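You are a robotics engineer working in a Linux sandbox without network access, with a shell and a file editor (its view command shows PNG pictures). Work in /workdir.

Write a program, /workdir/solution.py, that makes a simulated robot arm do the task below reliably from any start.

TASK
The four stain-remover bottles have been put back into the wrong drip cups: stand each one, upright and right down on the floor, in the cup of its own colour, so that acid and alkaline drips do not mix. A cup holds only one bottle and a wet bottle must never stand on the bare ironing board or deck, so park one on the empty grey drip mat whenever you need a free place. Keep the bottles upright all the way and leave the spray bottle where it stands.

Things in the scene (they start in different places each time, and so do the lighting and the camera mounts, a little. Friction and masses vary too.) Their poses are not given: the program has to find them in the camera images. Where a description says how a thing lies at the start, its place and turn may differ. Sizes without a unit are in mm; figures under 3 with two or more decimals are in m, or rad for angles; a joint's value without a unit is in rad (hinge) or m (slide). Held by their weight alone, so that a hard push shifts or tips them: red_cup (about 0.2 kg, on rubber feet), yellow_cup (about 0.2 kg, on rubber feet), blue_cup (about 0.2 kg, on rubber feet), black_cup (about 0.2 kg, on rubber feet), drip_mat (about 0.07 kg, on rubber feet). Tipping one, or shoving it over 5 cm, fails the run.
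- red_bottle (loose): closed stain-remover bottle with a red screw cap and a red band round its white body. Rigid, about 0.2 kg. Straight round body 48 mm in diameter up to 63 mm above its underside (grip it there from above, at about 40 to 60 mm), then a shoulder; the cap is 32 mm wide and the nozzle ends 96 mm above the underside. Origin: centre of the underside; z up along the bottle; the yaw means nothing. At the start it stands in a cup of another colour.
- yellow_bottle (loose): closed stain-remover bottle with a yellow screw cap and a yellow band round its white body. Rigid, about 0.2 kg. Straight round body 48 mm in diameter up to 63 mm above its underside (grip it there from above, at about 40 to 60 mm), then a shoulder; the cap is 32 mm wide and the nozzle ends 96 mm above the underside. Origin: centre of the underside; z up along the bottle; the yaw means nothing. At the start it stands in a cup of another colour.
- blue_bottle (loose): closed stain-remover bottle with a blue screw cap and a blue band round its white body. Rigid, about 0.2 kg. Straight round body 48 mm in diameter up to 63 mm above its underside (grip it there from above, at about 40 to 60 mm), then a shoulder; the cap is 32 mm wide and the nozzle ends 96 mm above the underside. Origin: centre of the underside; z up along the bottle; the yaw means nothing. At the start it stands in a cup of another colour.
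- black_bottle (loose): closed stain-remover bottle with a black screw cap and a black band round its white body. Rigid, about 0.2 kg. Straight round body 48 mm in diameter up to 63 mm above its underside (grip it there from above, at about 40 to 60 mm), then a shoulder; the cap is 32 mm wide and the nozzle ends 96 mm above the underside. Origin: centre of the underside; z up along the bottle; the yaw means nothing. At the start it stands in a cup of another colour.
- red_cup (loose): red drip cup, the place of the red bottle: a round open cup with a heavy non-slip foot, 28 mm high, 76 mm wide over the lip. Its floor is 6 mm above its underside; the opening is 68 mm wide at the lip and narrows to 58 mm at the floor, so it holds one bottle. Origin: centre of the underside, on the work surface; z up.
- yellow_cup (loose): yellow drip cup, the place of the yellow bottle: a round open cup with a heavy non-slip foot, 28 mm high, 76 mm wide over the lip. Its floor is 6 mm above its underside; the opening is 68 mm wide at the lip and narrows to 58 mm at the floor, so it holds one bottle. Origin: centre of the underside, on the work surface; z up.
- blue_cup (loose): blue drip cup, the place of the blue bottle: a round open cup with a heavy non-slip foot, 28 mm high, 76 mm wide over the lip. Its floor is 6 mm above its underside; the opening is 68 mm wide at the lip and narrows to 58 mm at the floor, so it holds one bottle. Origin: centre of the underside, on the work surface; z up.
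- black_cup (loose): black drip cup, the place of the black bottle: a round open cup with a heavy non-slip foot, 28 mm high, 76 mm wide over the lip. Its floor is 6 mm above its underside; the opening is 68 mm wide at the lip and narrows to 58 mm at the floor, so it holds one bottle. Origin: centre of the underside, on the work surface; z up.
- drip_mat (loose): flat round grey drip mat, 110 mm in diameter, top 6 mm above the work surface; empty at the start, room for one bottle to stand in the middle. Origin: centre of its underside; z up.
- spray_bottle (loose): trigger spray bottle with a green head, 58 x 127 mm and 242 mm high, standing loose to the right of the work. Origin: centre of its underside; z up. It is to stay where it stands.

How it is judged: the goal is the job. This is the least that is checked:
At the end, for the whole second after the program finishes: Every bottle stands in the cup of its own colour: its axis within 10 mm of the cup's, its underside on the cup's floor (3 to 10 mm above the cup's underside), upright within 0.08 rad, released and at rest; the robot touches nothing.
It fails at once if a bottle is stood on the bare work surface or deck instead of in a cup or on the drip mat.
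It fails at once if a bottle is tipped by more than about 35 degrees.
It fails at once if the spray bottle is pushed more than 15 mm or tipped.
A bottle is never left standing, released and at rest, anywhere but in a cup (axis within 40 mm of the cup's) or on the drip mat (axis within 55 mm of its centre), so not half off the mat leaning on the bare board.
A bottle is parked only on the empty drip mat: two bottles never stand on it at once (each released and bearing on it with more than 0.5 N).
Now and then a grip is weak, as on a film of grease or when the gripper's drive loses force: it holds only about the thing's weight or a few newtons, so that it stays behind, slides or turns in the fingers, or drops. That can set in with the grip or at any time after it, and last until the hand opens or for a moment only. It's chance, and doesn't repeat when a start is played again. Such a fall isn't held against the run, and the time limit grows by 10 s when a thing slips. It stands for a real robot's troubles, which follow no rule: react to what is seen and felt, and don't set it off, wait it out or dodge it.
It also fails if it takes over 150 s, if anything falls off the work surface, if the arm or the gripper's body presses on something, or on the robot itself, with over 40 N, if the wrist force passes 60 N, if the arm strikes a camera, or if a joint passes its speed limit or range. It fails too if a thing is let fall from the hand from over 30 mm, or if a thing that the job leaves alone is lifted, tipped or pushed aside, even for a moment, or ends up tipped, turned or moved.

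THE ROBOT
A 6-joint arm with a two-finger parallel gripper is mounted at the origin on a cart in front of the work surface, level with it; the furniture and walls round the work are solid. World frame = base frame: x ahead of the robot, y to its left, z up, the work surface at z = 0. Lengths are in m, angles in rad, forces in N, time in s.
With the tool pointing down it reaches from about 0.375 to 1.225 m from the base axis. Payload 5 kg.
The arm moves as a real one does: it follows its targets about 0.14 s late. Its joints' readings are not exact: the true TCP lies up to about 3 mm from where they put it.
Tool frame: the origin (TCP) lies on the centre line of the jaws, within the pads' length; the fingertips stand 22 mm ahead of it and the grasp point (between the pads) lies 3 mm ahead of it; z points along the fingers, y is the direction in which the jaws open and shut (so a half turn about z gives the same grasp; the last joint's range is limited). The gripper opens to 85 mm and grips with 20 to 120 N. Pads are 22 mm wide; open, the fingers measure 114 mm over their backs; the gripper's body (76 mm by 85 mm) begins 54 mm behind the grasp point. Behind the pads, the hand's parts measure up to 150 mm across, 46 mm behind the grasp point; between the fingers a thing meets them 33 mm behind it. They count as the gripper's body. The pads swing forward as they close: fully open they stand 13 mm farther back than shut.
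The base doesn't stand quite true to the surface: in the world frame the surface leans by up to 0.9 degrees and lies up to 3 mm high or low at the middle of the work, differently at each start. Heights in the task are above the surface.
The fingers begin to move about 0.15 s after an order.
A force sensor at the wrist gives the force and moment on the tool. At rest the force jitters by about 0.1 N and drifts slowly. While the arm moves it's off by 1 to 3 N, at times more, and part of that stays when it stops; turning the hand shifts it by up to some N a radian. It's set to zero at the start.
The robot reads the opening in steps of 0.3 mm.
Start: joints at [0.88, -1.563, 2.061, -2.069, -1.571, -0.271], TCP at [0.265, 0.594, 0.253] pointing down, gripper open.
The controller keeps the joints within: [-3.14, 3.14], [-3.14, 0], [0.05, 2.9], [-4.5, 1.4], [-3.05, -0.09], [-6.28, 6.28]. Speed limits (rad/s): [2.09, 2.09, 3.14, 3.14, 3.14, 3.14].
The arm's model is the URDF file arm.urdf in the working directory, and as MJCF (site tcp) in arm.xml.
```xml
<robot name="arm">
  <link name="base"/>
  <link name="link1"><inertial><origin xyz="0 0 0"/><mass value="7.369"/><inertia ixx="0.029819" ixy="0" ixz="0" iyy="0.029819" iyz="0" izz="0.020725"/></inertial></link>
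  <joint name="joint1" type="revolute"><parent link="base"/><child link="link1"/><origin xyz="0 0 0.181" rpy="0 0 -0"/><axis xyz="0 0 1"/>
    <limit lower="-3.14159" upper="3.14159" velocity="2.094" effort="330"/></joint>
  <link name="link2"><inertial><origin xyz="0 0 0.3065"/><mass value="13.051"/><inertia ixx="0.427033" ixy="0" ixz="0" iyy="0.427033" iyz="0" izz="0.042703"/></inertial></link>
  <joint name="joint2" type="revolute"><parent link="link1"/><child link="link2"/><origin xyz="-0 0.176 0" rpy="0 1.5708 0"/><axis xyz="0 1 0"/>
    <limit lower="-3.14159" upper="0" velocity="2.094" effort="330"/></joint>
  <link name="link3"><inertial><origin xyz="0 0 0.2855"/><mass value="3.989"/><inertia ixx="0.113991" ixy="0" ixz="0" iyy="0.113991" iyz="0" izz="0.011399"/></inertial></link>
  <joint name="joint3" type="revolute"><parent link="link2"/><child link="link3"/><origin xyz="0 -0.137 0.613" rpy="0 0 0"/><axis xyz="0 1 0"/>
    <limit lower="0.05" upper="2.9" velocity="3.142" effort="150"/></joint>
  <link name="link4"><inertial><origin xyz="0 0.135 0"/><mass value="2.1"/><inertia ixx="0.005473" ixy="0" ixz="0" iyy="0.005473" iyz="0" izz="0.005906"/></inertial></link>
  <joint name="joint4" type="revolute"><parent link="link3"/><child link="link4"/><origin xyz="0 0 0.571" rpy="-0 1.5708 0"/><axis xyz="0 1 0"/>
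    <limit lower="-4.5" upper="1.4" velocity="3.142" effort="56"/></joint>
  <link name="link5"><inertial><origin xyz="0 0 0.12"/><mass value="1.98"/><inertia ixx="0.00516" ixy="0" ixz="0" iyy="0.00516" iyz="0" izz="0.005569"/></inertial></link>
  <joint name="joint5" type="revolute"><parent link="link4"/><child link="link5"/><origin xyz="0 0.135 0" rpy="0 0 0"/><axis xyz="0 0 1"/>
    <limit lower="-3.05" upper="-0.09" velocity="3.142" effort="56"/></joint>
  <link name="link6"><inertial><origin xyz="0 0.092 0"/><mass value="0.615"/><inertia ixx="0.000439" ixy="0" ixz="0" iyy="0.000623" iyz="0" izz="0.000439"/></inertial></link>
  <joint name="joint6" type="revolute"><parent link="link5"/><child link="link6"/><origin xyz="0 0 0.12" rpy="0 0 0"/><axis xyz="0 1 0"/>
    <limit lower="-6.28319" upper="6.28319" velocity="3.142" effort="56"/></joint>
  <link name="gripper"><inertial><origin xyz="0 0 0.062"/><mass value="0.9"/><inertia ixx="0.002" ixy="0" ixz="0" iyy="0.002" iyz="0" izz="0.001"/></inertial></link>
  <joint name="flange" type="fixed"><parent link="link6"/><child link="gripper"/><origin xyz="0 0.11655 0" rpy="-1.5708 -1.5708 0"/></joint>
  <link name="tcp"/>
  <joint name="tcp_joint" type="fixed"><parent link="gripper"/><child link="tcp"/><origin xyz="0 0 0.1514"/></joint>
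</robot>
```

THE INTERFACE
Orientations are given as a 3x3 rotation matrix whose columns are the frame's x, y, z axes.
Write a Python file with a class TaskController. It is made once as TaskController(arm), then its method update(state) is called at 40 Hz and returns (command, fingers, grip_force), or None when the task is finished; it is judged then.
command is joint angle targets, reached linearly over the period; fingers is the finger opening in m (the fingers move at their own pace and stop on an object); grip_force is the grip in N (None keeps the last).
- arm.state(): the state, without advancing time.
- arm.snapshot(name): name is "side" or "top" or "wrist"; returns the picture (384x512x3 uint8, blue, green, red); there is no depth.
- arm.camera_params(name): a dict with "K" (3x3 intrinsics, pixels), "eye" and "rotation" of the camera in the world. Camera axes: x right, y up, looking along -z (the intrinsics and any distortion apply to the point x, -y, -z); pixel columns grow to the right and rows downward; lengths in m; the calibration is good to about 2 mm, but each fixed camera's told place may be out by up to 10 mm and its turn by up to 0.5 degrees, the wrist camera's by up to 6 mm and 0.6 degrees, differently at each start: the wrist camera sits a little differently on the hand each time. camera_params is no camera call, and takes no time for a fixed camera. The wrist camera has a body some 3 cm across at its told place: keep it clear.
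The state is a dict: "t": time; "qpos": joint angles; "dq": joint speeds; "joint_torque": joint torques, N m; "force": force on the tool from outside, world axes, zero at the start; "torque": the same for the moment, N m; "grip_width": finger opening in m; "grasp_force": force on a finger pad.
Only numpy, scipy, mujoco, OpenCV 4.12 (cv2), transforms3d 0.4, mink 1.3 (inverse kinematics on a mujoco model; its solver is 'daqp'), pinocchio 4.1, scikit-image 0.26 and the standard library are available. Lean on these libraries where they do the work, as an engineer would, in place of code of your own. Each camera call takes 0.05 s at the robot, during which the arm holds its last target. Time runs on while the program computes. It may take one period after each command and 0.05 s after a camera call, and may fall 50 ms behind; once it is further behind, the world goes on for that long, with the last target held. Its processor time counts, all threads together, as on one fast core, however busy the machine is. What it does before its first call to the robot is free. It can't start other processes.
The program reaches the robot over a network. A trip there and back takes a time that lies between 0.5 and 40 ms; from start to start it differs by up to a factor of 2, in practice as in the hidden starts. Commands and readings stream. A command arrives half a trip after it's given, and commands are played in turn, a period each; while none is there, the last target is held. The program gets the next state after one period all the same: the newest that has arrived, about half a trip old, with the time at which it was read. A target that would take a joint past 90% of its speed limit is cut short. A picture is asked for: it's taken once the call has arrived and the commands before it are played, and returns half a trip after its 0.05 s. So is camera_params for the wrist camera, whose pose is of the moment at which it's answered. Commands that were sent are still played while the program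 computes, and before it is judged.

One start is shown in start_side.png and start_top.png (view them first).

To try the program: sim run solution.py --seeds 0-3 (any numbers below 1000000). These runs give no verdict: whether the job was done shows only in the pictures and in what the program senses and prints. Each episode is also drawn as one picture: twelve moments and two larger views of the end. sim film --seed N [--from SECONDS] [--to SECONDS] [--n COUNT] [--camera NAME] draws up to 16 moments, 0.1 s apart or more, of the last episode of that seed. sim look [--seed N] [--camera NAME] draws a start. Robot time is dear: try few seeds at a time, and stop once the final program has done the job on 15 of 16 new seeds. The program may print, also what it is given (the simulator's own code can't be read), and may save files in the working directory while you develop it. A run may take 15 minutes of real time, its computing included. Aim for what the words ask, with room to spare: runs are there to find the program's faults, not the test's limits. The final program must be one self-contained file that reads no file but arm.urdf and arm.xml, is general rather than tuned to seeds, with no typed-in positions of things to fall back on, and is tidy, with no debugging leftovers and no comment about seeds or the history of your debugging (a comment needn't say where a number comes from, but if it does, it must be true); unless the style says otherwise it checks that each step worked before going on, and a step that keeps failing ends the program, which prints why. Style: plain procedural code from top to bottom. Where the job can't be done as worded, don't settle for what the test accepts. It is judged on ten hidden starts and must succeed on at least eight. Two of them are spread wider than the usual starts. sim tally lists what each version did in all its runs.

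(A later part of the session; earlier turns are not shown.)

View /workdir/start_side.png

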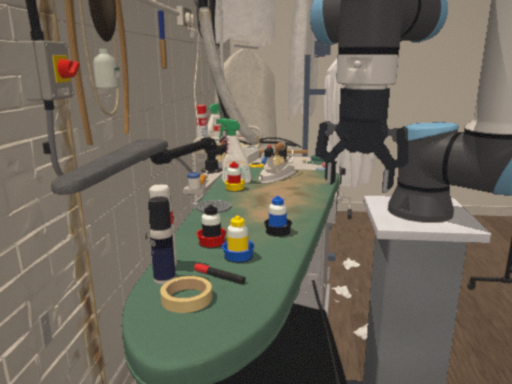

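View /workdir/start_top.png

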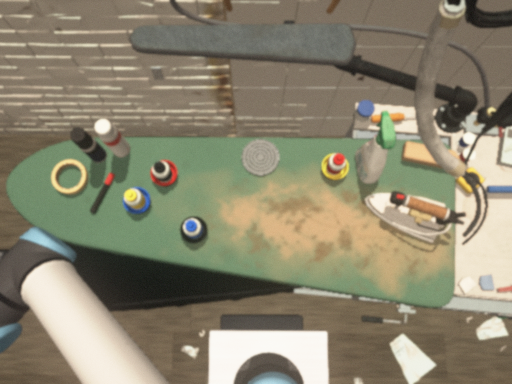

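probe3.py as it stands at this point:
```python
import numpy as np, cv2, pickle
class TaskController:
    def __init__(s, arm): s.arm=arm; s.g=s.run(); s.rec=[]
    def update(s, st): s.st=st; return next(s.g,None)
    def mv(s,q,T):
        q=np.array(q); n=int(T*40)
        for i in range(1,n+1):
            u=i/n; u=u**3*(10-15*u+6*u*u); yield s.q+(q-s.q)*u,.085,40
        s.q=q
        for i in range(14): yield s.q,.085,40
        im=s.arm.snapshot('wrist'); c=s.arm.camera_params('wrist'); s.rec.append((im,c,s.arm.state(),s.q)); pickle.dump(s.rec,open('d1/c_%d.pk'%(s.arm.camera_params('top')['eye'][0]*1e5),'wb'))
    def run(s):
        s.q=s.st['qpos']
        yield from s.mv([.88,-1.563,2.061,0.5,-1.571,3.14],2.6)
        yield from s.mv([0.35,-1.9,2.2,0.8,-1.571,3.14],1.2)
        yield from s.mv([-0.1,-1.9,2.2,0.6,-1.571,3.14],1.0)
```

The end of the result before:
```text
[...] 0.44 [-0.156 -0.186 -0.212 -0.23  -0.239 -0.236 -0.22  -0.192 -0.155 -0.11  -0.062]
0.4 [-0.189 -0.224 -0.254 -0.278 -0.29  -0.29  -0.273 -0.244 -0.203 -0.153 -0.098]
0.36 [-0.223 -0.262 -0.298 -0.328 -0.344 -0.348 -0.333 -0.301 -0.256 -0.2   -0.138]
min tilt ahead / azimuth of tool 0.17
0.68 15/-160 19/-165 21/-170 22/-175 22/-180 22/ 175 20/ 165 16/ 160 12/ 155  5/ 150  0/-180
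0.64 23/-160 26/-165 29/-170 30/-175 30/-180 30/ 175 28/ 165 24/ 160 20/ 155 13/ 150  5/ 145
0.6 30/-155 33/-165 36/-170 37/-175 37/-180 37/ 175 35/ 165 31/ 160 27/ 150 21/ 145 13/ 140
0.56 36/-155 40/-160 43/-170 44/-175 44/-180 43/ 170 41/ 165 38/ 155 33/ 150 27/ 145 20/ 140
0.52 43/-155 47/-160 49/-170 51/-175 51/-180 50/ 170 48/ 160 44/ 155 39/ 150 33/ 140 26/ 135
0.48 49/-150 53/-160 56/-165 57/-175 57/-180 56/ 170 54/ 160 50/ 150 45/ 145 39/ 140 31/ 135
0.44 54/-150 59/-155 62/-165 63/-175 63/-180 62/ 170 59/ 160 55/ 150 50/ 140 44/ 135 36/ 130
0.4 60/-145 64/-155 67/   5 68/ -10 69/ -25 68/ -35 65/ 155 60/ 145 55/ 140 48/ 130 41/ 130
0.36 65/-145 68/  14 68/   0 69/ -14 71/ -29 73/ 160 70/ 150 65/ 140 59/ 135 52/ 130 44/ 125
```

```bash
cd /workdir; python - <<'E'
import cv2,numpy as np
def grid(im,x0,y0,x1,y1,f):
    o=cv2.resize(im[y0:y1,x0:x1],None,fx=f,fy=f,interpolation=cv2.INTER_CUBIC)
    for x in range(x0,x1,20): cv2.putText(o,str(x),((x-x0)*f,12),0,.4,(0,255,255)); cv2.line(o,((x-x0)*f+f//2,0),((x-x0)*f+f//2,25),(0,255,255))
    for y in range(y0,y1,20): cv2.putText(o,str(y),(0,(y-y0)*f+12),0,.4,(0,255,255)); cv2.line(o,(0,(y-y0)*f+f//2),(25,(y-y0)*f+f//2),(0,255,255))
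    return o
cv2.imwrite('m.png',grid(cv2.imread('p_side.png'),0,0,360,300,4))
cv2.imwrite('m2.png',grid(cv2.imread('p_top.png'),0,0,512,300,3))
E
```

View /workdir/m.png

View /workdir/m2.png

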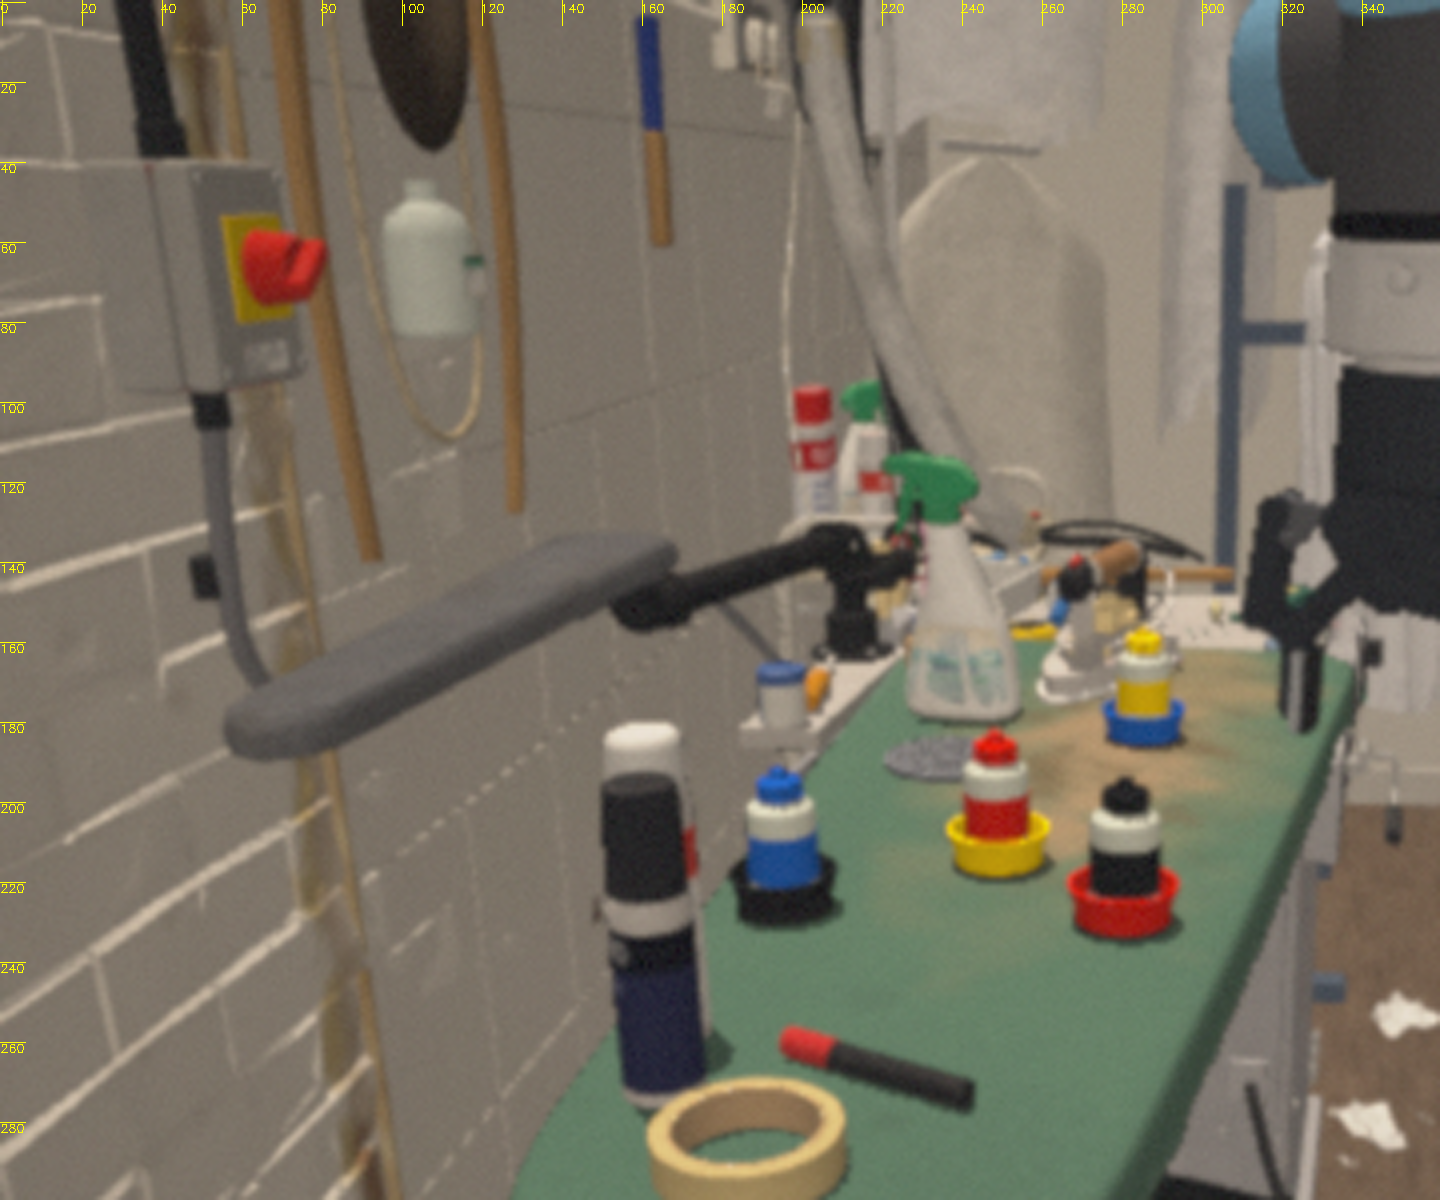

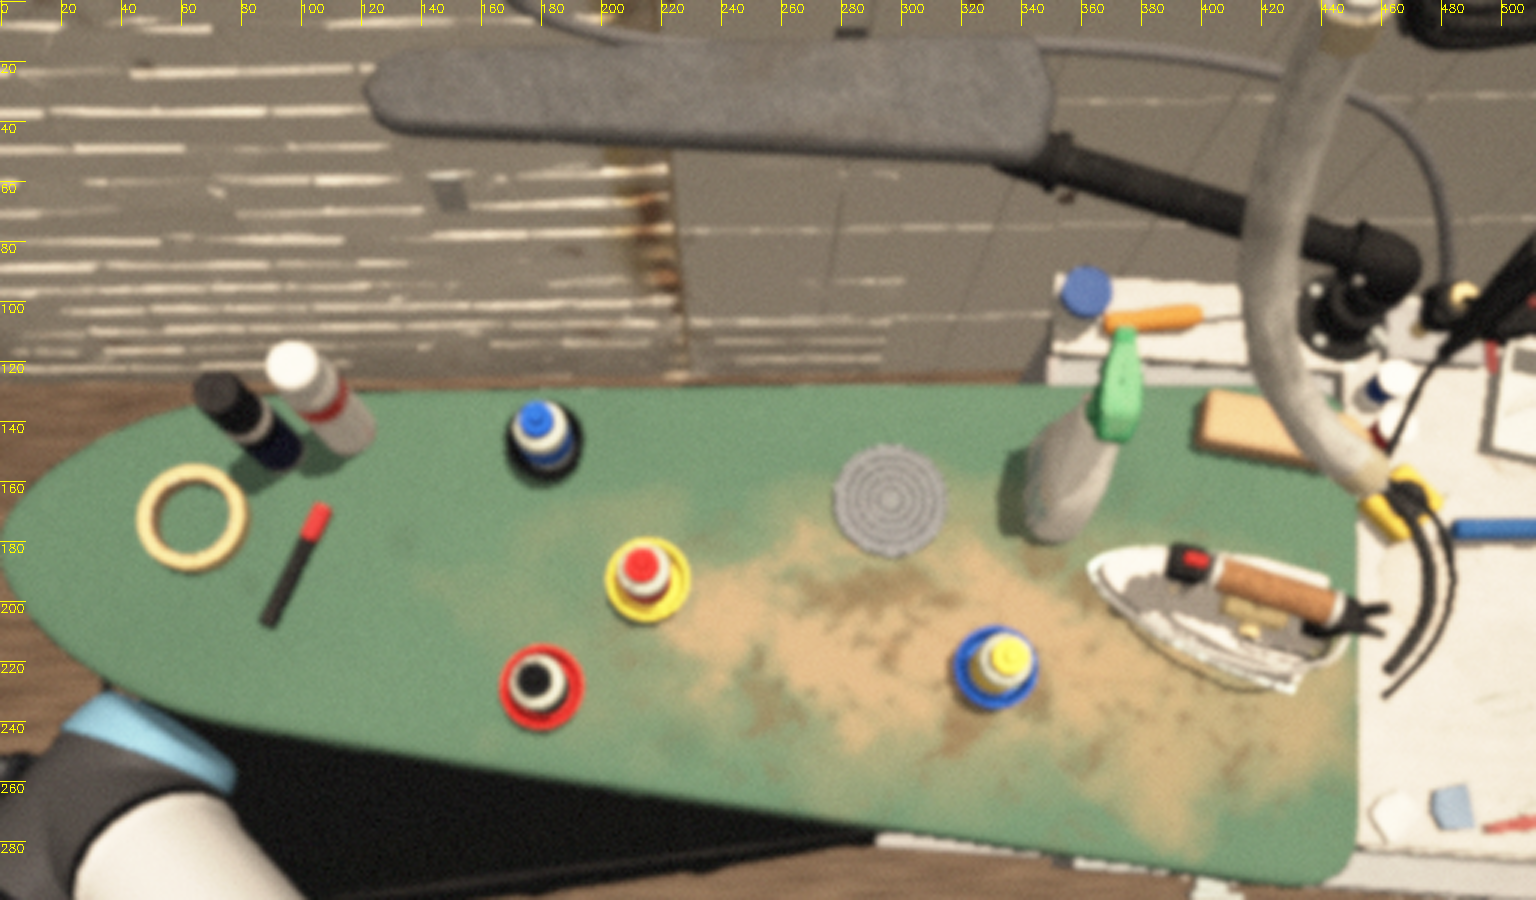

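```bash
cd /workdir; cat >> geo.py <<'E'
print('----')
for n,a,b in [('can white',(97,121),(160,183)),('can black',(73,130),(160,195)),('sleeve tip',(122,30),(62,183)),('sleeve near corner',(345,51),(168,138)),('sleeve far',(343,13),(143,134)),('arm joint',(351,53),(162,151)),('post',(461,86),(208,135)),('jar',(362,97),(195,167)),('hose top',(450,8),(204,6)),('hose mid',(424,85),(222,80)),('hose low',(432,135),(240,115)),('iron btn',(399,186),(268,140)),('iron tip',(363,188),(259,172)),('iron back',(444,201),(282,137)),('pen',(107,169),(196,260)),('pen2',(89,207),(242,273)),('spray tip',(375,109),(221,115)),('spray back',(372,145),(244,119)),('tape',(64,172),(186,281))]:
    print(n,*tri(a,b))
for u,v in [(130,130),(348,128),(130,247),(290,275),(450,280),(0,180)]: print(bp(u,v,0))
for u,v in [(81,63),(108,36),(120,70),(92,139),(128,127)]:
    r=ray(side,u,v); print([side['eye']+r*(x-side['eye'][0])/r[0] for x in (.9,.95,1.0)])
print(bp(200,127,-.85), bp(200,127,-.8))
E
python geo.py | sed -n '/----/,$p'
```

```text
----
can white [0.66   0.4391 0.184 ] [0.6621 0.4396 0.1849]
can black [0.6395 0.5007 0.1779] [0.6415 0.5011 0.1787]
sleeve tip [0.9207 0.3896 0.1575] [0.9228 0.3905 0.1589]
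sleeve near corner [ 0.8525 -0.2018  0.1531] [ 0.853  -0.2017  0.1533]
sleeve far [ 0.9524 -0.1985  0.1688] [ 0.9467 -0.2002  0.1658]
arm joint [ 0.8771 -0.2324  0.0918] [ 0.889  -0.2294  0.097 ]
post [ 0.7699 -0.5252  0.1026] [ 0.7786 -0.5237  0.1055]
jar [ 0.7732 -0.2728  0.0265] [ 0.7751 -0.2724  0.0271]
hose top [ 0.7027 -0.2789  0.5971] [ 0.7193 -0.2743  0.605 ]
hose mid [ 0.6693 -0.3227  0.3539] [ 0.6708 -0.3225  0.3544]
hose low [ 0.5994 -0.389   0.2126] [ 0.6139 -0.3873  0.2163]
iron btn [ 0.4897 -0.3266  0.1305] [ 0.4951 -0.3263  0.1315]
iron tip [ 0.5074 -0.2622  0.0173] [ 0.522  -0.2613  0.0198]
iron back [ 0.4498 -0.4427  0.1222] [ 0.4479 -0.4427  0.1219]
pen [0.577  0.4618 0.0117] [0.5823 0.4625 0.0132]
pen2 [0.4683 0.5085 0.0131] [0.4702 0.5086 0.0135]
spray tip [ 0.6603 -0.2476  0.2346] [ 0.6622 -0.2473  0.2352]
spray back [ 0.5737 -0.2378  0.2237] [ 0.5756 -0.2376  0.2242]
tape [0.5672 0.5781 0.0257] [0.5722 0.5788 0.0271]
[0.695  0.4018 0.    ]
[ 0.6894 -0.2334  0.    ]
[0.3551 0.3944 0.    ]
[ 0.2694 -0.0501  0.    ]
[ 0.2474 -0.4921  0.    ]
[0.5532 0.7699 0.    ]
[array([0.9   , 0.2746, 0.4303]), array([0.95  , 0.1813, 0.4271]), array([1.    , 0.0879, 0.4239])]
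[array([0.9   , 0.1108, 0.4964]), array([0.95  , 0.0027, 0.4992]), array([ 1.    , -0.1054,  0.502 ])]
[array([0.9   , 0.0537, 0.4042]), array([ 0.95  , -0.0596,  0.3987]), array([ 1.    , -0.1728,  0.3932])]
[array([0.9   , 0.2657, 0.2412]), array([0.95  , 0.1715, 0.221 ]), array([1.    , 0.0773, 0.2008])]
[array([0.9   , 0.0343, 0.2329]), array([ 0.95  , -0.0807,  0.212 ]), array([ 1.    , -0.1957,  0.191 ])]
[ 0.9812  0.2807 -0.85  ] [ 0.9647  0.2759 -0.8   ]
```

```bash
cd /workdir; cat > tri2.py <<'E'
import pickle,numpy as np,glob
np.set_printoptions(precision=3,suppress=True)
def ray(c,u,v):
    d=c['rotation']@(np.linalg.solve(c['K'],[u,v,1])*[1,-1,-1]);return d/np.linalg.norm(d)
def tri(r,obs):
    A=0;b=0
    for i,(u,v) in enumerate(obs):
        c=r[i][1];d=ray(c,u-512*i,v%384);P=np.eye(3)-np.outer(d,d);A=A+P;b=b+P@c['eye']
    return np.linalg.solve(A,b)
O=[[[(135,196),(773,248),(1362,211)],[(135,179),(741,203),(1332,172)],[(156,155),(810,175),(1376,175)]],
[[(127,573),(755,613),(1359,581)],[(128,557),(726,571),(1327,543)],[(149,532),(793,545),(1370,545)]],
[[(123,933),(768,947),(1376,935)],[(124,919),(738,912),(1343,900)],[(143,892),(807,880),(1384,900)]]]
for f,o in zip(sorted(glob.glob('d1/c_*.pk')),O):
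    r=pickle.load(open(f,'rb')); print([tri(r,x) for x in o])
E
python tri2.py
python - <<'E'
s=open('/workdir/probe3.py').read()
s=s[:s.index("        yield from s.mv([.88")].replace("'d1/c_%d.pk'%(s.arm.camera_params('top')['eye'][0]*1e5)","'d1/e.pk'")
s+="""        yield from s.mv([.88,-1.563,2.061,-2.3,-.6,1.57],1.6)
        yield from s.mv([.88,-1.563,2.061,-3.2,-1.0,0],1.5)
        yield from s.mv([1.1,-1.8,2.3,-3.4,-1.0,0],1.0)
"""
open('/workdir/probe3.py','w').write(s)
E
sim run probe3.py --seeds 1; python -c "
import pickle,cv2,numpy as np,glob
r=pickle.load(open('d1/e.pk','rb'));cv2.imwrite('m.png',np.hstack([x[0] for x in r]))
for x in r: print(x[1]['eye'],-x[1]['rotation'][:,2])"
```

View /workdir/m.png

```text
[array([0.078, 0.193, 0.776]), array([0.078, 0.178, 0.803]), array([0.076, 0.209, 0.808])]
[array([0.085, 0.189, 0.781]), array([0.084, 0.174, 0.809]), array([0.081, 0.205, 0.815])]
[array([0.095, 0.198, 0.794]), array([0.095, 0.183, 0.822]), array([0.093, 0.213, 0.829])]
seed 1: ran (6.8 s)
  peaks (forces smoothed over 0.04 s; joint_speed as a share of its limit): {'wrist_N': 1.97, 'joint_speed': 0.67}
seed 1 drawn, picture: /workdir/pics/film_7_1.png
1 run
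[0.23689559 0.68561481 0.41384324] [-0.69158424  0.6606453  -0.29199147]
[0.22850313 0.70596268 0.64906515] [-0.01333009  0.79531494 -0.60604987]
[-0.00967459  0.58434944  0.66561366] [-0.13776448  0.86897626 -0.47529066]
```

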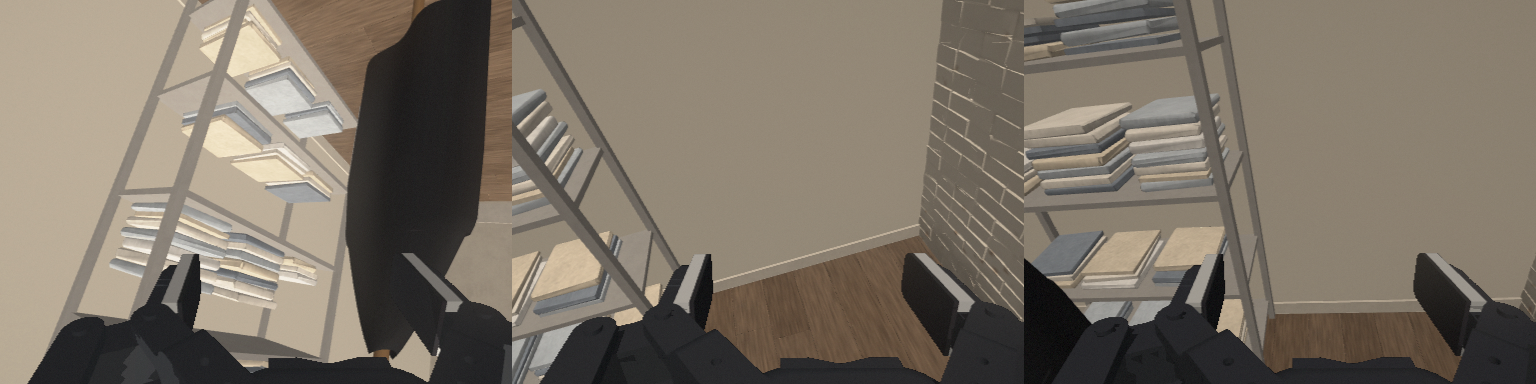

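```bash
cd /workdir; cat > tri3.py <<'E'
import pickle,numpy as np,glob
np.set_printoptions(precision=3,suppress=True)
def ray(c,u,v):
    d=c['rotation']@(np.linalg.solve(c['K'],[u,v,1])*[1,-1,-1]);return d/np.linalg.norm(d)
c={'K':np.array([[325.9488,0,250.7593],[0,325.9488,190.5144],[0,0,1]]),'eye':np.array([0.2733,0.6705,0.3737]),'rotation':np.array([[0.913,0.3904,0.1187],[-0.408,0.8734,0.2658],[0.0001,-0.291,0.9567]])}
d=ray(c,8,119)
for z in (-.75,-.8,-.85): print('foot',c['eye']+d*(z-c['eye'][2])/d[2])
r=pickle.load(open('d1/e.pk','rb'));c=r[0][1]
for n,u,v in [('neck',383,352),('pole',422,5),('shoulder',346,243),('side',348,180),('hip',368,62),('other',475,225)]:
    d=ray(c,u,v); print(n,[c['eye']+d*(x-c['eye'][0])/d[0] for x in (-.2,-.3,-.4,-.5)])
c=r[2][1]
for u,v in [(0,270),(30,290),(55,320)]:
    d=ray(c,u,v); print([c['eye']+d*(x-c['eye'][0])/d[0] for x in (-.2,-.3,-.4,-.5)])
E
python tri3.py
```

```text
foot [-0.512  0.923 -0.75 ]
foot [-0.547  0.935 -0.8  ]
foot [-0.582  0.946 -0.85 ]
neck [array([-0.2  ,  0.828,  0.443]), array([-0.3  ,  0.861,  0.45 ]), array([-0.4  ,  0.893,  0.456]), array([-0.5  ,  0.926,  0.463])]
pole [array([-0.2  ,  0.823, -0.096]), array([-0.3  ,  0.855, -0.213]), array([-0.4  ,  0.886, -0.329]), array([-0.5  ,  0.917, -0.446])]
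shoulder [array([-0.2  ,  0.894,  0.316]), array([-0.3  ,  0.942,  0.293]), array([-0.4  ,  0.99 ,  0.271]), array([-0.5  ,  1.037,  0.248])]
side [array([-0.2  ,  0.906,  0.217]), array([-0.3  ,  0.956,  0.171]), array([-0.4  ,  1.007,  0.126]), array([-0.5  ,  1.057,  0.081])]
hip [array([-0.2  ,  0.903, -0.007]), array([-0.3  ,  0.952, -0.104]), array([-0.4  ,  1.002, -0.2  ]), array([-0.5  ,  1.052, -0.296])]
other [array([-0.2  ,  0.741,  0.281]), array([-0.3  ,  0.754,  0.251]), array([-0.4  ,  0.766,  0.22 ]), array([-0.5  ,  0.779,  0.19 ])]
[array([-0.2  ,  0.727,  0.543]), array([-0.3  ,  0.801,  0.479]), array([-0.4  ,  0.876,  0.415]), array([-0.5  ,  0.951,  0.351])]
[array([-0.2  ,  0.736,  0.516]), array([-0.3  ,  0.816,  0.437]), array([-0.4  ,  0.896,  0.358]), array([-0.5  ,  0.976,  0.279])]
[array([-0.2  ,  0.741,  0.479]), array([-0.3  ,  0.823,  0.382]), array([-0.4  ,  0.905,  0.284]), array([-0.5  ,  0.987,  0.186])]
```

```bash
cd /workdir; cat > part_plan.py <<'E'
import cv2
import mujoco
import numpy as np
from scipy.optimize import differential_evolution, least_squares
from scipy.spatial.transform import Rotation

PERIOD = 0.025
COLOURS = ("red", "yellow", "blue", "black")

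# Sizes of the things, in m.
BODY_RADIUS, CAP_RADIUS, CAP_TOP = 0.024, 0.016, 0.086
LIP_RADIUS, LIP_TOP, FLOOR_TOP = 0.038, 0.028, 0.006
MAT_RADIUS = 0.055
SPRAY_HEAD_TOP = 0.232

# Handling.
OPEN = 0.085
GRIP_FORCE = 60.0
GRIP_HEIGHT = 0.050   # grasp point above the bottle's underside
LIFT = 0.032          # takes the underside 10 mm above the lip
BACK_OFF = 0.080      # along the fingers, from the grasp to where the hand looks
WANTED_GAP, LEAST_GAP = 0.014, 0.002
HEADINGS, MAX_LEAN = (-0.5, 5.2), 1.25

# The room's fixed furniture as keep-out capsules (end, end, radius), surveyed with the cameras.
FURNITURE = [
    ((0.00, 0.00, 0.00), (0.00, 0.00, 0.20), 0.110),     # the robot's base
    ((0.905, 0.35, 0.13), (0.905, -0.20, 0.13), 0.065),  # sleeve board
    ((0.88, -0.23, 0.09), (0.77, -0.52, 0.10), 0.040),   # its arm
    ((0.93, 0.25, 0.42), (0.93, 0.55, 0.42), 0.100),     # switch box
    ((0.73, -0.26, 0.80), (0.67, -0.32, 0.35), 0.045),   # hose
    ((0.67, -0.32, 0.35), (0.57, -0.43, 0.12), 0.045),
    ((0.66, 0.44, 0.00), (0.66, 0.44, 0.175), 0.040),    # cans
    ((0.64, 0.50, 0.00), (0.64, 0.50, 0.170), 0.040),
    ((0.50, -0.29, 0.01), (0.45, -0.44, 0.01), 0.050),   # iron
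    ((0.49, -0.33, 0.11), (0.45, -0.45, 0.11), 0.040),
]
WALL_X, BOARD_EDGE_X = 0.91, 0.69
HOOK_XY, HOOK_Z, HOOK_RADIUS = ((0.089, 0.190), (0.089, 0.212)), 0.800, 0.028

# The arm's lengths, as in arm.xml; the last runs from the wrist centre to the grasp point.
SHOULDER_Z, UPPER_ARM, FOREARM, WRIST_STEP, HAND = 0.181, 0.613, 0.571, 0.120, 0.27095
UPPER_ARM_SIDE, FOREARM_SIDE, HAND_SIDE = 0.176, 0.039, 0.174
TCP_TO_GRASP, ELBOW_RADIUS = 0.003, 0.062
JOINT_LOW = np.array([-3.0, -3.0, 0.15, -4.4, -2.8, -6.2])
JOINT_HIGH = np.array([3.0, -0.1, 2.80, 1.3, -0.35, 6.2])
JOINT_SPEED = np.array([2.09, 2.09, 3.14, 3.14, 3.14, 3.14])
MODEL = mujoco.MjModel.from_xml_path("arm.xml")


class Stop(Exception):
    """A step kept failing; the text says why."""


# ---------------------------------------------------------------- kinematics
# A pose is (x, y, z, heading, lean): the grasp point, the compass direction that the fingers
# point in, and their angle from straight down. The jaw axis is always level and the wrist
# camera is on the upper side. These functions take whole arrays of poses.

def hand_axes(pose):
    """The tool frame's x, y and z axes."""
    ch, sh, cl, sl = np.cos(pose[..., 3]), np.sin(pose[..., 3]), np.cos(pose[..., 4]), np.sin(pose[..., 4])
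    return (np.stack([cl * ch, cl * sh, sl], -1), np.stack([sh, -ch, 0 * ch], -1),
            np.stack([sl * ch, sl * sh, -cl], -1))


def joints_for(pose):
    """Elbow-up joint angles, in closed form because the planner asks for many thousands at once."""
    x, _, z = hand_axes(pose)
    wrist = pose[..., :3] - HAND * z
    reach = np.maximum(np.hypot(wrist[..., 0], wrist[..., 1]), HAND_SIDE + 1e-3)
    q1 = np.arctan2(wrist[..., 1], wrist[..., 0]) - np.arcsin(HAND_SIDE / reach)
    c, s = np.cos(q1), np.sin(q1)
    pitch = np.arctan2(z[..., 0] * c + z[..., 1] * s, -z[..., 2])
    out = np.sqrt(reach ** 2 - HAND_SIDE ** 2) - WRIST_STEP * np.cos(pitch)
    up = wrist[..., 2] - WRIST_STEP * np.sin(pitch) - SHOULDER_Z
    q3 = np.arccos(np.clip((out ** 2 + up ** 2 - UPPER_ARM ** 2 - FOREARM ** 2) / (2 * UPPER_ARM * FOREARM), -1, 1))
    q2 = -np.arctan2(up, out) - np.arctan2(FOREARM * np.sin(q3), UPPER_ARM + FOREARM * np.cos(q3))
    q5 = -np.arccos(z[..., 1] * c - z[..., 0] * s)
    axis5 = np.stack([np.cos(pitch) * c, np.cos(pitch) * s, np.sin(pitch)], -1)
    q6 = np.arctan2((x * np.cross(z, axis5)).sum(-1), (x * axis5).sum(-1))
    q6 += 2 * np.pi * np.round((q1 - pose[..., 3] - q6) / (2 * np.pi))
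    return np.stack([q1, q2, q3, -np.pi / 2 - pitch - q2 - q3, q5, q6], -1)


def tool_frame(q):
    """The grasp point and the tool's rotation at joint angles q."""
    data = mujoco.MjData(MODEL)
    data.qpos[:] = q
    mujoco.mj_kinematics(MODEL, data)
    rotation = data.site_xmat[0].reshape(3, 3).copy()
    return data.site_xpos[0] + TCP_TO_GRASP * rotation[:, 2], rotation


def shifted(pose, step):
    moved = np.array(pose, float)
    moved[..., :3] += step
    return moved


def backed_off(pose, distance=BACK_OFF):
    return shifted(pose, -distance * hand_axes(pose)[2])


# ---------------------------------------------------------------- planning

def hand_balls(opening):
    """Balls (x, y, z, radius) in the tool frame that cover the hand, from the grasp point."""
    pad, back = opening / 2 + 0.007, 0.013 * (opening / OPEN) ** 2
    balls = [(0, 0, -z, r) for z, r in ((0.095, 0.043), (0.135, 0.044), (0.175, 0.048), (0.225, 0.050), (0.280, 0.050))]
    balls.append((0.074, -0.024, -0.124, 0.028))  # the camera
    for side in (-1, 1):
        balls += [(0, side * pad, 0.010 - back, 0.013), (0, side * pad, -0.010 - back, 0.015),
                  (0, side * (pad + 0.008), -0.030 - back, 0.019), (0, side * 0.055, -0.068, 0.020),
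                  (0.019, side * 0.024, -0.070, 0.020), (-0.019, side * 0.024, -0.070, 0.020)]
    return np.array(balls)


def capsule_gaps(centres, radii, capsules):
    """For each pose, the least gap between its balls (pose, ball, xyz) and the capsules."""
    a, b, thickness = (np.array(column, np.float32) for column in zip(*capsules))
    length = np.linalg.norm(b - a, axis=1)
    along = (b - a) / length[:, None]
    points = centres.reshape(-1, 3).astype(np.float32).T
    t = along @ points - (along * a).sum(1)[:, None]
    inside = np.clip(t, 0, length[:, None])
    square = (points ** 2).sum(0) - 2 * a @ points + (a ** 2).sum(1)[:, None] - inside * (2 * t - inside)
    gaps = (np.sqrt(np.abs(square)) - thickness[:, None]).min(0)
    return (gaps.reshape(centres.shape[:2]) - radii).min(1)


def link_gaps(centres, radii, a, b, thickness):
    """For each pose, the least gap between its balls and its own link from a to b."""
    offset, link = centres - a[:, None], (b - a)[:, None]
    t = np.clip((offset * link).sum(-1) / (link ** 2).sum(-1), 0, 1)
    return (np.linalg.norm(offset - t[..., None] * link, axis=-1) - radii).min(1) - thickness


def clearance(poses, obstacles, loaded):
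    """Least gap of the robot to everything, itself included; negative also near joint limits."""
    pose = poses.reshape(-1, 5)
    q = joints_for(pose)
    balls = hand_balls(2 * BODY_RADIUS if loaded else OPEN)
    axes = np.stack(hand_axes(pose), 1)
    hand = pose[:, None, :3] + balls[:, :3] @ axes

    c, s, up = np.cos(q[:, 0]), np.sin(q[:, 0]), np.array([0, 0, 1.0])
    out, side = np.stack([c, s, 0 * c], -1), np.stack([-s, c, 0 * c], -1)
    elbow = SHOULDER_Z * up + UPPER_ARM * (np.cos(q[:, 1:2]) * out - np.sin(q[:, 1:2]) * up)
    slope = q[:, 1:2] + q[:, 2:3]
    forearm = FOREARM * (np.cos(slope) * out - np.sin(slope) * up)
    wrist1, wrist2 = elbow + forearm + FOREARM_SIDE * side, elbow + forearm + HAND_SIDE * side
    wrist3 = pose[:, :3] - HAND * axes[:, 2]
    arm = np.stack([wrist1 - 0.24 * forearm, wrist1 - 0.12 * forearm, wrist1 - 0.01 * side, (wrist1 + wrist2) / 2,
                    wrist2 + 0.1 * (wrist2 - wrist3), (wrist2 + wrist3) / 2], 1)
    centres, radii = np.concatenate([hand, arm], 1), np.r_[balls[:, 3], np.full(6, 0.054)]

    gaps = [capsule_gaps(centres, radii, obstacles), (centres[..., 2] - radii).min(1) - 0.015,
            WALL_X - (centres[..., 0] + radii).max(1), 0.2 * np.minimum(q - JOINT_LOW, JOINT_HIGH - q).min(1) + WANTED_GAP,
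            link_gaps(arm[:, 3:], 0.054, SHOULDER_Z * up + UPPER_ARM_SIDE * side, elbow + UPPER_ARM_SIDE * side, 0.085),
            link_gaps(hand[:, :6], balls[:6, 3], wrist1 - forearm, wrist1, 0.052)]
    for x, y in HOOK_XY:
        ahead = (elbow * out).sum(1) - (x * c + y * s)
        below = np.maximum(HOOK_Z - elbow[:, 2], 0)
        gaps.append(np.where(ahead > 0, np.hypot(ahead, below), ahead) - ELBOW_RADIUS - HOOK_RADIUS)
    if loaded:
        bottle = pose[:, None, :3] + np.outer([0.016 - GRIP_HEIGHT, 0.0], up)
        gaps += [capsule_gaps(bottle, 0.029, obstacles), BOARD_EDGE_X - pose[:, 0]]
    return np.min(gaps, 0).reshape(poses.shape[:-1])


def curve(start, bends, end, count):
    """Cubic Bezier paths (..., count, 5); bends (..., 2, 5) pull them off the straight line."""
    u = np.linspace(0, 1, count)[:, None]
    return ((1 - u) * start[..., None, :] + u * end[..., None, :]
            + 3 * u * (1 - u) * ((1 - u) * bends[..., :1, :] + u * bends[..., 1:, :]))


def effort(paths):
    """Roughly the length of the paths, counting the hand's turns too."""
    return np.linalg.norm(np.diff(paths, axis=-2) * (1, 1, 1, 0.12, 0.2), axis=-1).sum(-1)


def crowding(gaps):
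    short = np.maximum(WANTED_GAP - gaps, 0)
    return 40 * short.max(-1) + 40 * short.mean(-1) + 2.0 * (gaps.min(-1) < LEAST_GAP)


def search(assess, bounds, what):
    """Minimises assess(candidates, samples) -> (costs, gaps, paths); returns a path with room."""
    best_gap, best_path = -np.inf, None
    for attempt, (population, rounds) in enumerate(((8, 35), (14, 60), (20, 80))):
        found = differential_evolution(lambda x: assess(x.T, 20)[0], bounds, popsize=population, maxiter=rounds, tol=0.02,
                                       recombination=0.9, polish=False, vectorized=True, updating="deferred", seed=attempt)
        _, gaps, paths = assess(found.x[None], 120)
        if gaps.min() > best_gap:
            best_gap, best_path = gaps.min(), paths[0]
        if best_gap > (WANTED_GAP / 2 if attempt == 0 else LEAST_GAP):
            return best_path
    raise Stop(f"no way with enough room was found {what}")


def plan_travel(start, end, obstacles):
    """A path for the empty hand."""
    def assess(x, samples):
        paths = curve(start, x.reshape(-1, 2, 5), end, samples)
        gaps = clearance(paths, obstacles, False)[:, 1:-1]
        gaps += np.maximum(WANTED_GAP - end_gaps, 0) @ np.linspace((1, 0), (0, 1), samples)[1:-1].T ** 4
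        return effort(paths) + crowding(gaps), gaps, paths

    end_gaps = clearance(np.array([start, end]), obstacles, False)
    _, gaps, paths = assess(np.zeros((1, 10)), 120)
    if gaps.min() > 0.9 * WANTED_GAP:
        return paths[0]
    return search(assess, [(-0.2, 0.25), (-0.2, 0.2), (-0.05, 0.2), (-1.2, 1.2), (-0.4, 0.7)] * 2, "for the empty hand")


def plan_carry(source, target, obstacles, bottles, heading_now):
    """A low path between two grasp points, raised by LIFT. It also settles the lean, which the
    grasp fixes for the whole way, and the headings at which the hand comes in and backs out."""
    def assess(x, samples):
        ends = np.stack([np.c_[np.tile(point, (len(x), 1)), x[:, 1 + i], x[:, 0]] for i, point in enumerate((source, target))], 1)
        bends = np.concatenate([x[:, 3:].reshape(-1, 2, 4), np.zeros((len(x), 2, 1))], -1)
        raised = shifted(ends, (0, 0, LIFT))
        paths = curve(raised[:, 0], bends, raised[:, 1], samples)
        empty = np.concatenate([ends, backed_off(ends, BACK_OFF / 2), backed_off(ends)], 1)
        gaps = np.concatenate([clearance(paths, obstacles, True), clearance(empty, obstacles, False)], 1)
        apart = np.linalg.norm(paths[:, :, None, :2] - bottles, axis=-1).min(-1)
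        costs = (effort(paths) + crowding(gaps) + 0.6 * x[:, 0] + 0.05 * np.abs(x[:, 1] - heading_now)
                 + 10 * (paths[..., 2] - raised[:, :1, 2].min(1, keepdims=True)).mean(1)
                 + 30 * np.maximum(0.08 - apart, 0).mean(1))
        return costs, gaps, paths

    bend = [(-0.25, 0.25), (-0.25, 0.25), (0, 0.16), (-1.2, 1.2)]
    return search(assess, [(0, MAX_LEAN), HEADINGS, HEADINGS] + bend * 2, "to carry the bottle")


def bottle_capsule(xy):
    return (*xy[:2], 0.0), (*xy[:2], 0.079), 0.027
E
cat > tplan.py <<'E'
import sys,time,importlib
S=importlib.import_module(sys.argv[1]); globals().update(vars(S))
np.set_printoptions(precision=3,suppress=True,linewidth=200)
rng=np.random.default_rng(int(sys.argv[2]))
p=np.array([.5,.1,.1,2.5,.8]);q=joints_for(p);a,R=tool_frame(q);print(a,np.abs(R-np.stack(hand_axes(p),1)).max())
wide=float(sys.argv[4]); fails=0
for ep in range(int(sys.argv[3])):
    sp=np.array([.61,-.24])+rng.uniform(-.02,.02,2); P=[]
    while len(P)<5:
        c=rng.uniform([.39-wide,-.18-wide],[.65,.36+wide])
        if all(np.linalg.norm(c-x)>.105 for x in P) and np.linalg.norm(c-sp+[.02,0])>.15 and np.linalg.norm(c-[.66,.44])>.125 and np.linalg.norm(c-[.5,-.28])>.12: P.append(c)
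    spray=[((sp[0]+d,sp[1],0),(sp[0]+d,sp[1],.225),.04) for d in (-.05,0,.04)]
    at={i:i for i in range(4)}; moves=[(0,4),(1,0),(2,1),(3,2),(0,3)]
    now=np.array([.68,.1,.25,3.14,.6]); t0=time.process_time(); out=[]
    try:
      for b,d in moves:
        oth=np.array([P[at[k]] for k in at if k!=b]); ob=FURNITURE+spray+[bottle_capsule(x) for x in oth]
        st='carry'; path=plan_carry(np.r_[P[at[b]],.056],np.r_[P[d],.056],ob,oth,now[3])
        g=clearance(path,ob,True).min()
        ob2=ob+[bottle_capsule(P[at[b]])]
        st='travel'; tr=plan_travel(now,backed_off(shifted(path[0],(0,0,-LIFT))),ob2)
        out.append('l%2d h%3d>%3d z%3d g%2d/%2d e%.1f/%.1f'%(*np.degrees([path[0,4],path[0,3],path[-1,3]]),path[:,2].max()*1e3,g*1e3,clearance(tr,ob2,False).min()*1e3,effort(path),effort(tr)))
        now=backed_off(shifted(path[-1],(0,0,-LIFT))); at[b]=d
    except Stop as e: fails+=1; out.append(f'FAIL {st} {at[b]}->{d} {np.array(P).tolist()} {sp}')
    print('%.1fs'%(time.process_time()-t0),' | '.join(out))
print('fails',fails)
E
OMP_NUM_THREADS=1 python tplan.py part_plan 0 25 0
```

```text
[0.5 0.1 0.1] 4.953732348655926e-06
3.0s l39 h190>141 z 89 g14/13 e0.4/0.4 | l45 h150>202 z157 g13/15 e0.6/0.2 | l36 h165>146 z 90 g15/17 e0.1/0.4 | l39 h178>152 z 93 g14/15 e0.3/0.4 | l24 h155>154 z 90 g23/14 e0.2/0.1
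4.2s l47 h180>165 z110 g13/21 e0.5/0.3 | l47 h164>181 z 98 g14/15 e0.4/0.1 | l33 h177>187 z 91 g14/16 e0.2/0.2 | l57 h137>156 z 91 g 5/ 5 e0.2/0.2 | l58 h168>210 z 97 g12/14 e0.2/0.3
2.7s l29 h172>171 z 88 g14/16 e0.1/0.2 | l44 h185>185 z 95 g12/16 e0.3/0.3 | l50 h186>177 z 90 g14/13 e0.2/0.2 | l54 h 71>135 z 94 g14/13 e0.3/0.5 | l28 h144>151 z 93 g12/15 e0.3/0.2
4.5s l47 h179>152 z 90 g15/14 e0.2/0.2 | l56 h199>186 z 90 g15/14 e0.1/0.2 | FAIL carry 2->1 [[0.5276211616511604, 0.24432427838545606], [0.41988248465303535, 0.21366816322120713], [0.42867864318044946, 0.3452195594643957], [0.5147968601900363, -0.05451862339477592], [0.4591938707959961, 0.11102458011598099]] [ 0.62 -0.24]
2.4s l57 h180>179 z 90 g15/21 e0.1/0.3 | l59 h216>153 z 90 g13/15 e0.3/0.2 | l42 h158>147 z 88 g23/15 e0.1/0.2 | l41 h203>167 z 90 g13/13 e0.2/0.2 | l45 h182>212 z 92 g18/17 e0.5/0.3
4.2s l45 h194>225 z 88 g20/15 e0.2/0.3 | l50 h155>167 z 89 g15/13 e0.3/0.3 | l56 h166>172 z 88 g16/14 e0.2/0.1 | l53 h156>171 z 88 g 2/ 2 e0.3/0.2 | l21 h164>153 z 88 g18/13 e0.1/0.2
2.4s l44 h188>179 z 88 g15/21 e0.4/0.3 | l36 h145>179 z 93 g16/20 e0.4/0.2 | l23 h174>179 z 93 g14/21 e0.3/0.1 | l54 h179>222 z 90 g16/13 e0.3/0.2 | l67 h 97>147 z 92 g14/15 e0.2/0.4
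4.1s l57 h139> 78 z 93 g14/21 e0.2/0.3 | l54 h128>119 z114 g14/12 e0.3/0.2 | l60 h181>247 z 92 g15/10 e0.3/0.2 | l60 h219>194 z163 g15/14 e0.4/0.3 | l34 h180>168 z 90 g 7/14 e0.2/0.2
3.9s l40 h176>140 z 91 g15/14 e0.1/0.2 | l61 h173> 96 z 91 g20/15 e0.3/0.3 | l67 h108>164 z 95 g10/13 e0.2/0.1 | l65 h 66>116 z 89 g 7/ 7 e0.3/0.3 | l23 h157>132 z 89 g17/ 3 e0.2/0.3
3.2s l56 h 78>145 z 88 g22/14 e0.3/0.5 | l39 h127>101 z 96 g13/15 e0.4/0.2 | l24 h139>153 z 90 g16/14 e0.3/0.2 | l40 h171>183 z 88 g14/14 e0.3/0.1 | l54 h181>204 z 89 g14/14 e0.2/0.2
3.0s l42 h159>135 z 94 g15/15 e0.2/0.3 | l41 h223>160 z 88 g13/16 e0.3/0.2 | l59 h156>222 z 89 g14/14 e0.3/0.2 | l56 h169>168 z 92 g 9/14 e0.3/0.2 | l40 h147>170 z 99 g14/14 e0.3/0.2
2.7s l55 h155>167 z 90 g13/16 e0.2/0.2 | l32 h169>173 z 90 g18/15 e0.3/0.4 | l40 h168>194 z 88 g14/14 e0.2/0.2 | l56 h170>224 z 89 g19/13 e0.2/0.3 | l54 h180>167 z 90 g16/14 e0.1/0.3
3.1s l47 h223>169 z 90 g19/13 e0.2/0.2 | l58 h159>225 z 88 g16/14 e0.3/0.2 | l57 h183>177 z 88 g15/15 e0.2/0.2 | l38 h214>188 z 93 g14/15 e0.3/0.3 | l46 h161>228 z 89 g14/19 e0.3/0.3
2.8s l44 h170>160 z 89 g16/21 e0.2/0.2 | l52 h194>204 z 98 g14/12 e0.5/0.3 | l53 h186>188 z110 g12/23 e0.3/0.1 | l38 h185>195 z 89 g17/16 e0.1/0.2 | l48 h149>193 z115 g12/14 e0.3/0.2
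3.0s l36 h154>135 z 90 g18/21 e0.1/0.3 | l33 h165>152 z 89 g13/15 e0.3/0.2 | l48 h211>238 z 95 g12/13 e0.5/0.2 | l62 h185> 58 z 93 g16/15 e0.5/0.2 | l50 h149>170 z 89 g11/14 e0.2/0.4
2.6s l51 h221>216 z 91 g20/14 e0.3/0.2 | l27 h216>220 z 90 g14/14 e0.4/0.5 | l41 h176>141 z 89 g14/14 e0.2/0.2 | l51 h183>153 z 91 g16/15 e0.3/0.2 | l58 h213>180 z117 g14/20 e0.5/0.2
3.2s l49 h180>193 z102 g13/21 e0.4/0.3 | l52 h163>170 z 89 g21/14 e0.1/0.2 | l51 h134>163 z 90 g14/14 e0.2/0.2 | l29 h158>153 z 89 g23/15 e0.2/0.2 | l39 h191>176 z 91 g14/17 e0.2/0.3
5.4s l41 h181>188 z 91 g25/21 e0.2/0.2 | l36 h181>189 z 89 g18/13 e0.1/0.3 | l53 h191>221 z 88 g16/14 e0.2/0.3 | l71 h 75>159 z 96 g 8/15 e0.3/0.4 | FAIL carry 4->3 [[0.5662276823049494, 0.01916361901581312], [0.5396877437169536, 0.12424273578395462], [0.4328434895371609, 0.2935437623976659], [0.4415382480182654, 0.16359317294370834], [0.43981319099290517, -0.11647354935841248]] [ 0.618 -0.226]
4.2s l62 h 47> 86 z 98 g19/13 e0.4/0.6 | l44 h200>209 z 88 g14/14 e0.2/0.3 | l55 h185>187 z112 g 6/15 e0.4/0.4 | l58 h227>190 z 91 g12/14 e0.3/0.2 | l45 h187>199 z 91 g14/15 e0.2/0.1
3.8s l34 h179>184 z 88 g14/20 e0.3/0.2 | l34 h176>175 z 91 g16/16 e0.2/0.1 | l39 h155>177 z 91 g13/13 e0.4/0.2 | l57 h -4>-10 z 93 g27/13 e0.2/0.6 | l58 h234>156 z111 g10/ 5 e0.5/0.7
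4.1s l68 h265> 48 z106 g10/15 e0.8/0.5 | l50 h156>181 z 97 g12/14 e0.4/0.5 | l43 h184>178 z 88 g15/14 e0.2/0.1 | l49 h180>180 z110 g14/22 e0.3/0.2 | l56 h229>217 z 89 g19/15 e0.1/0.4
2.9s l53 h177>162 z 89 g13/18 e0.4/0.2 | l26 h150>143 z 89 g14/14 e0.3/0.2 | l52 h171>129 z107 g 8/13 e0.5/0.2 | l49 h212>165 z 90 g17/15 e0.3/0.2 | l53 h174>211 z 91 g18/14 e0.2/0.3
3.3s l54 h178>169 z 88 g16/18 e0.1/0.2 | l39 h168>167 z 89 g17/14 e0.2/0.2 | l37 h176>184 z 90 g16/22 e0.4/0.2 | l34 h170>151 z 94 g17/13 e0.2/0.4 | l60 h109>225 z 90 g 2/ 8 e0.4/0.2
2.8s l46 h153>206 z 89 g15/21 e0.3/0.3 | l48 h224>156 z 91 g17/15 e0.3/0.1 | l19 h154>169 z 90 g25/21 e0.1/0.2 | FAIL carry 3->2 [[0.41177248421316254, -0.0055510057228583265], [0.6311652904611503, 0.07521346557008052], [0.621364968545543, -0.03651764288224507], [0.39160597548391235, 0.2094295245030947], [0.5659171604435906, 0.17472678295986566]] [ 0.619 -0.228]
2.3s l55 h181>135 z 88 g19/21 e0.3/0.3 | l55 h172>167 z108 g14/15 e0.3/0.4 | l51 h222>183 z 90 g17/20 e0.2/0.2 | l38 h181>174 z 90 g18/17 e0.1/0.2 | l22 h163>165 z 89 g18/13 e0.3/0.2
fails 3
```

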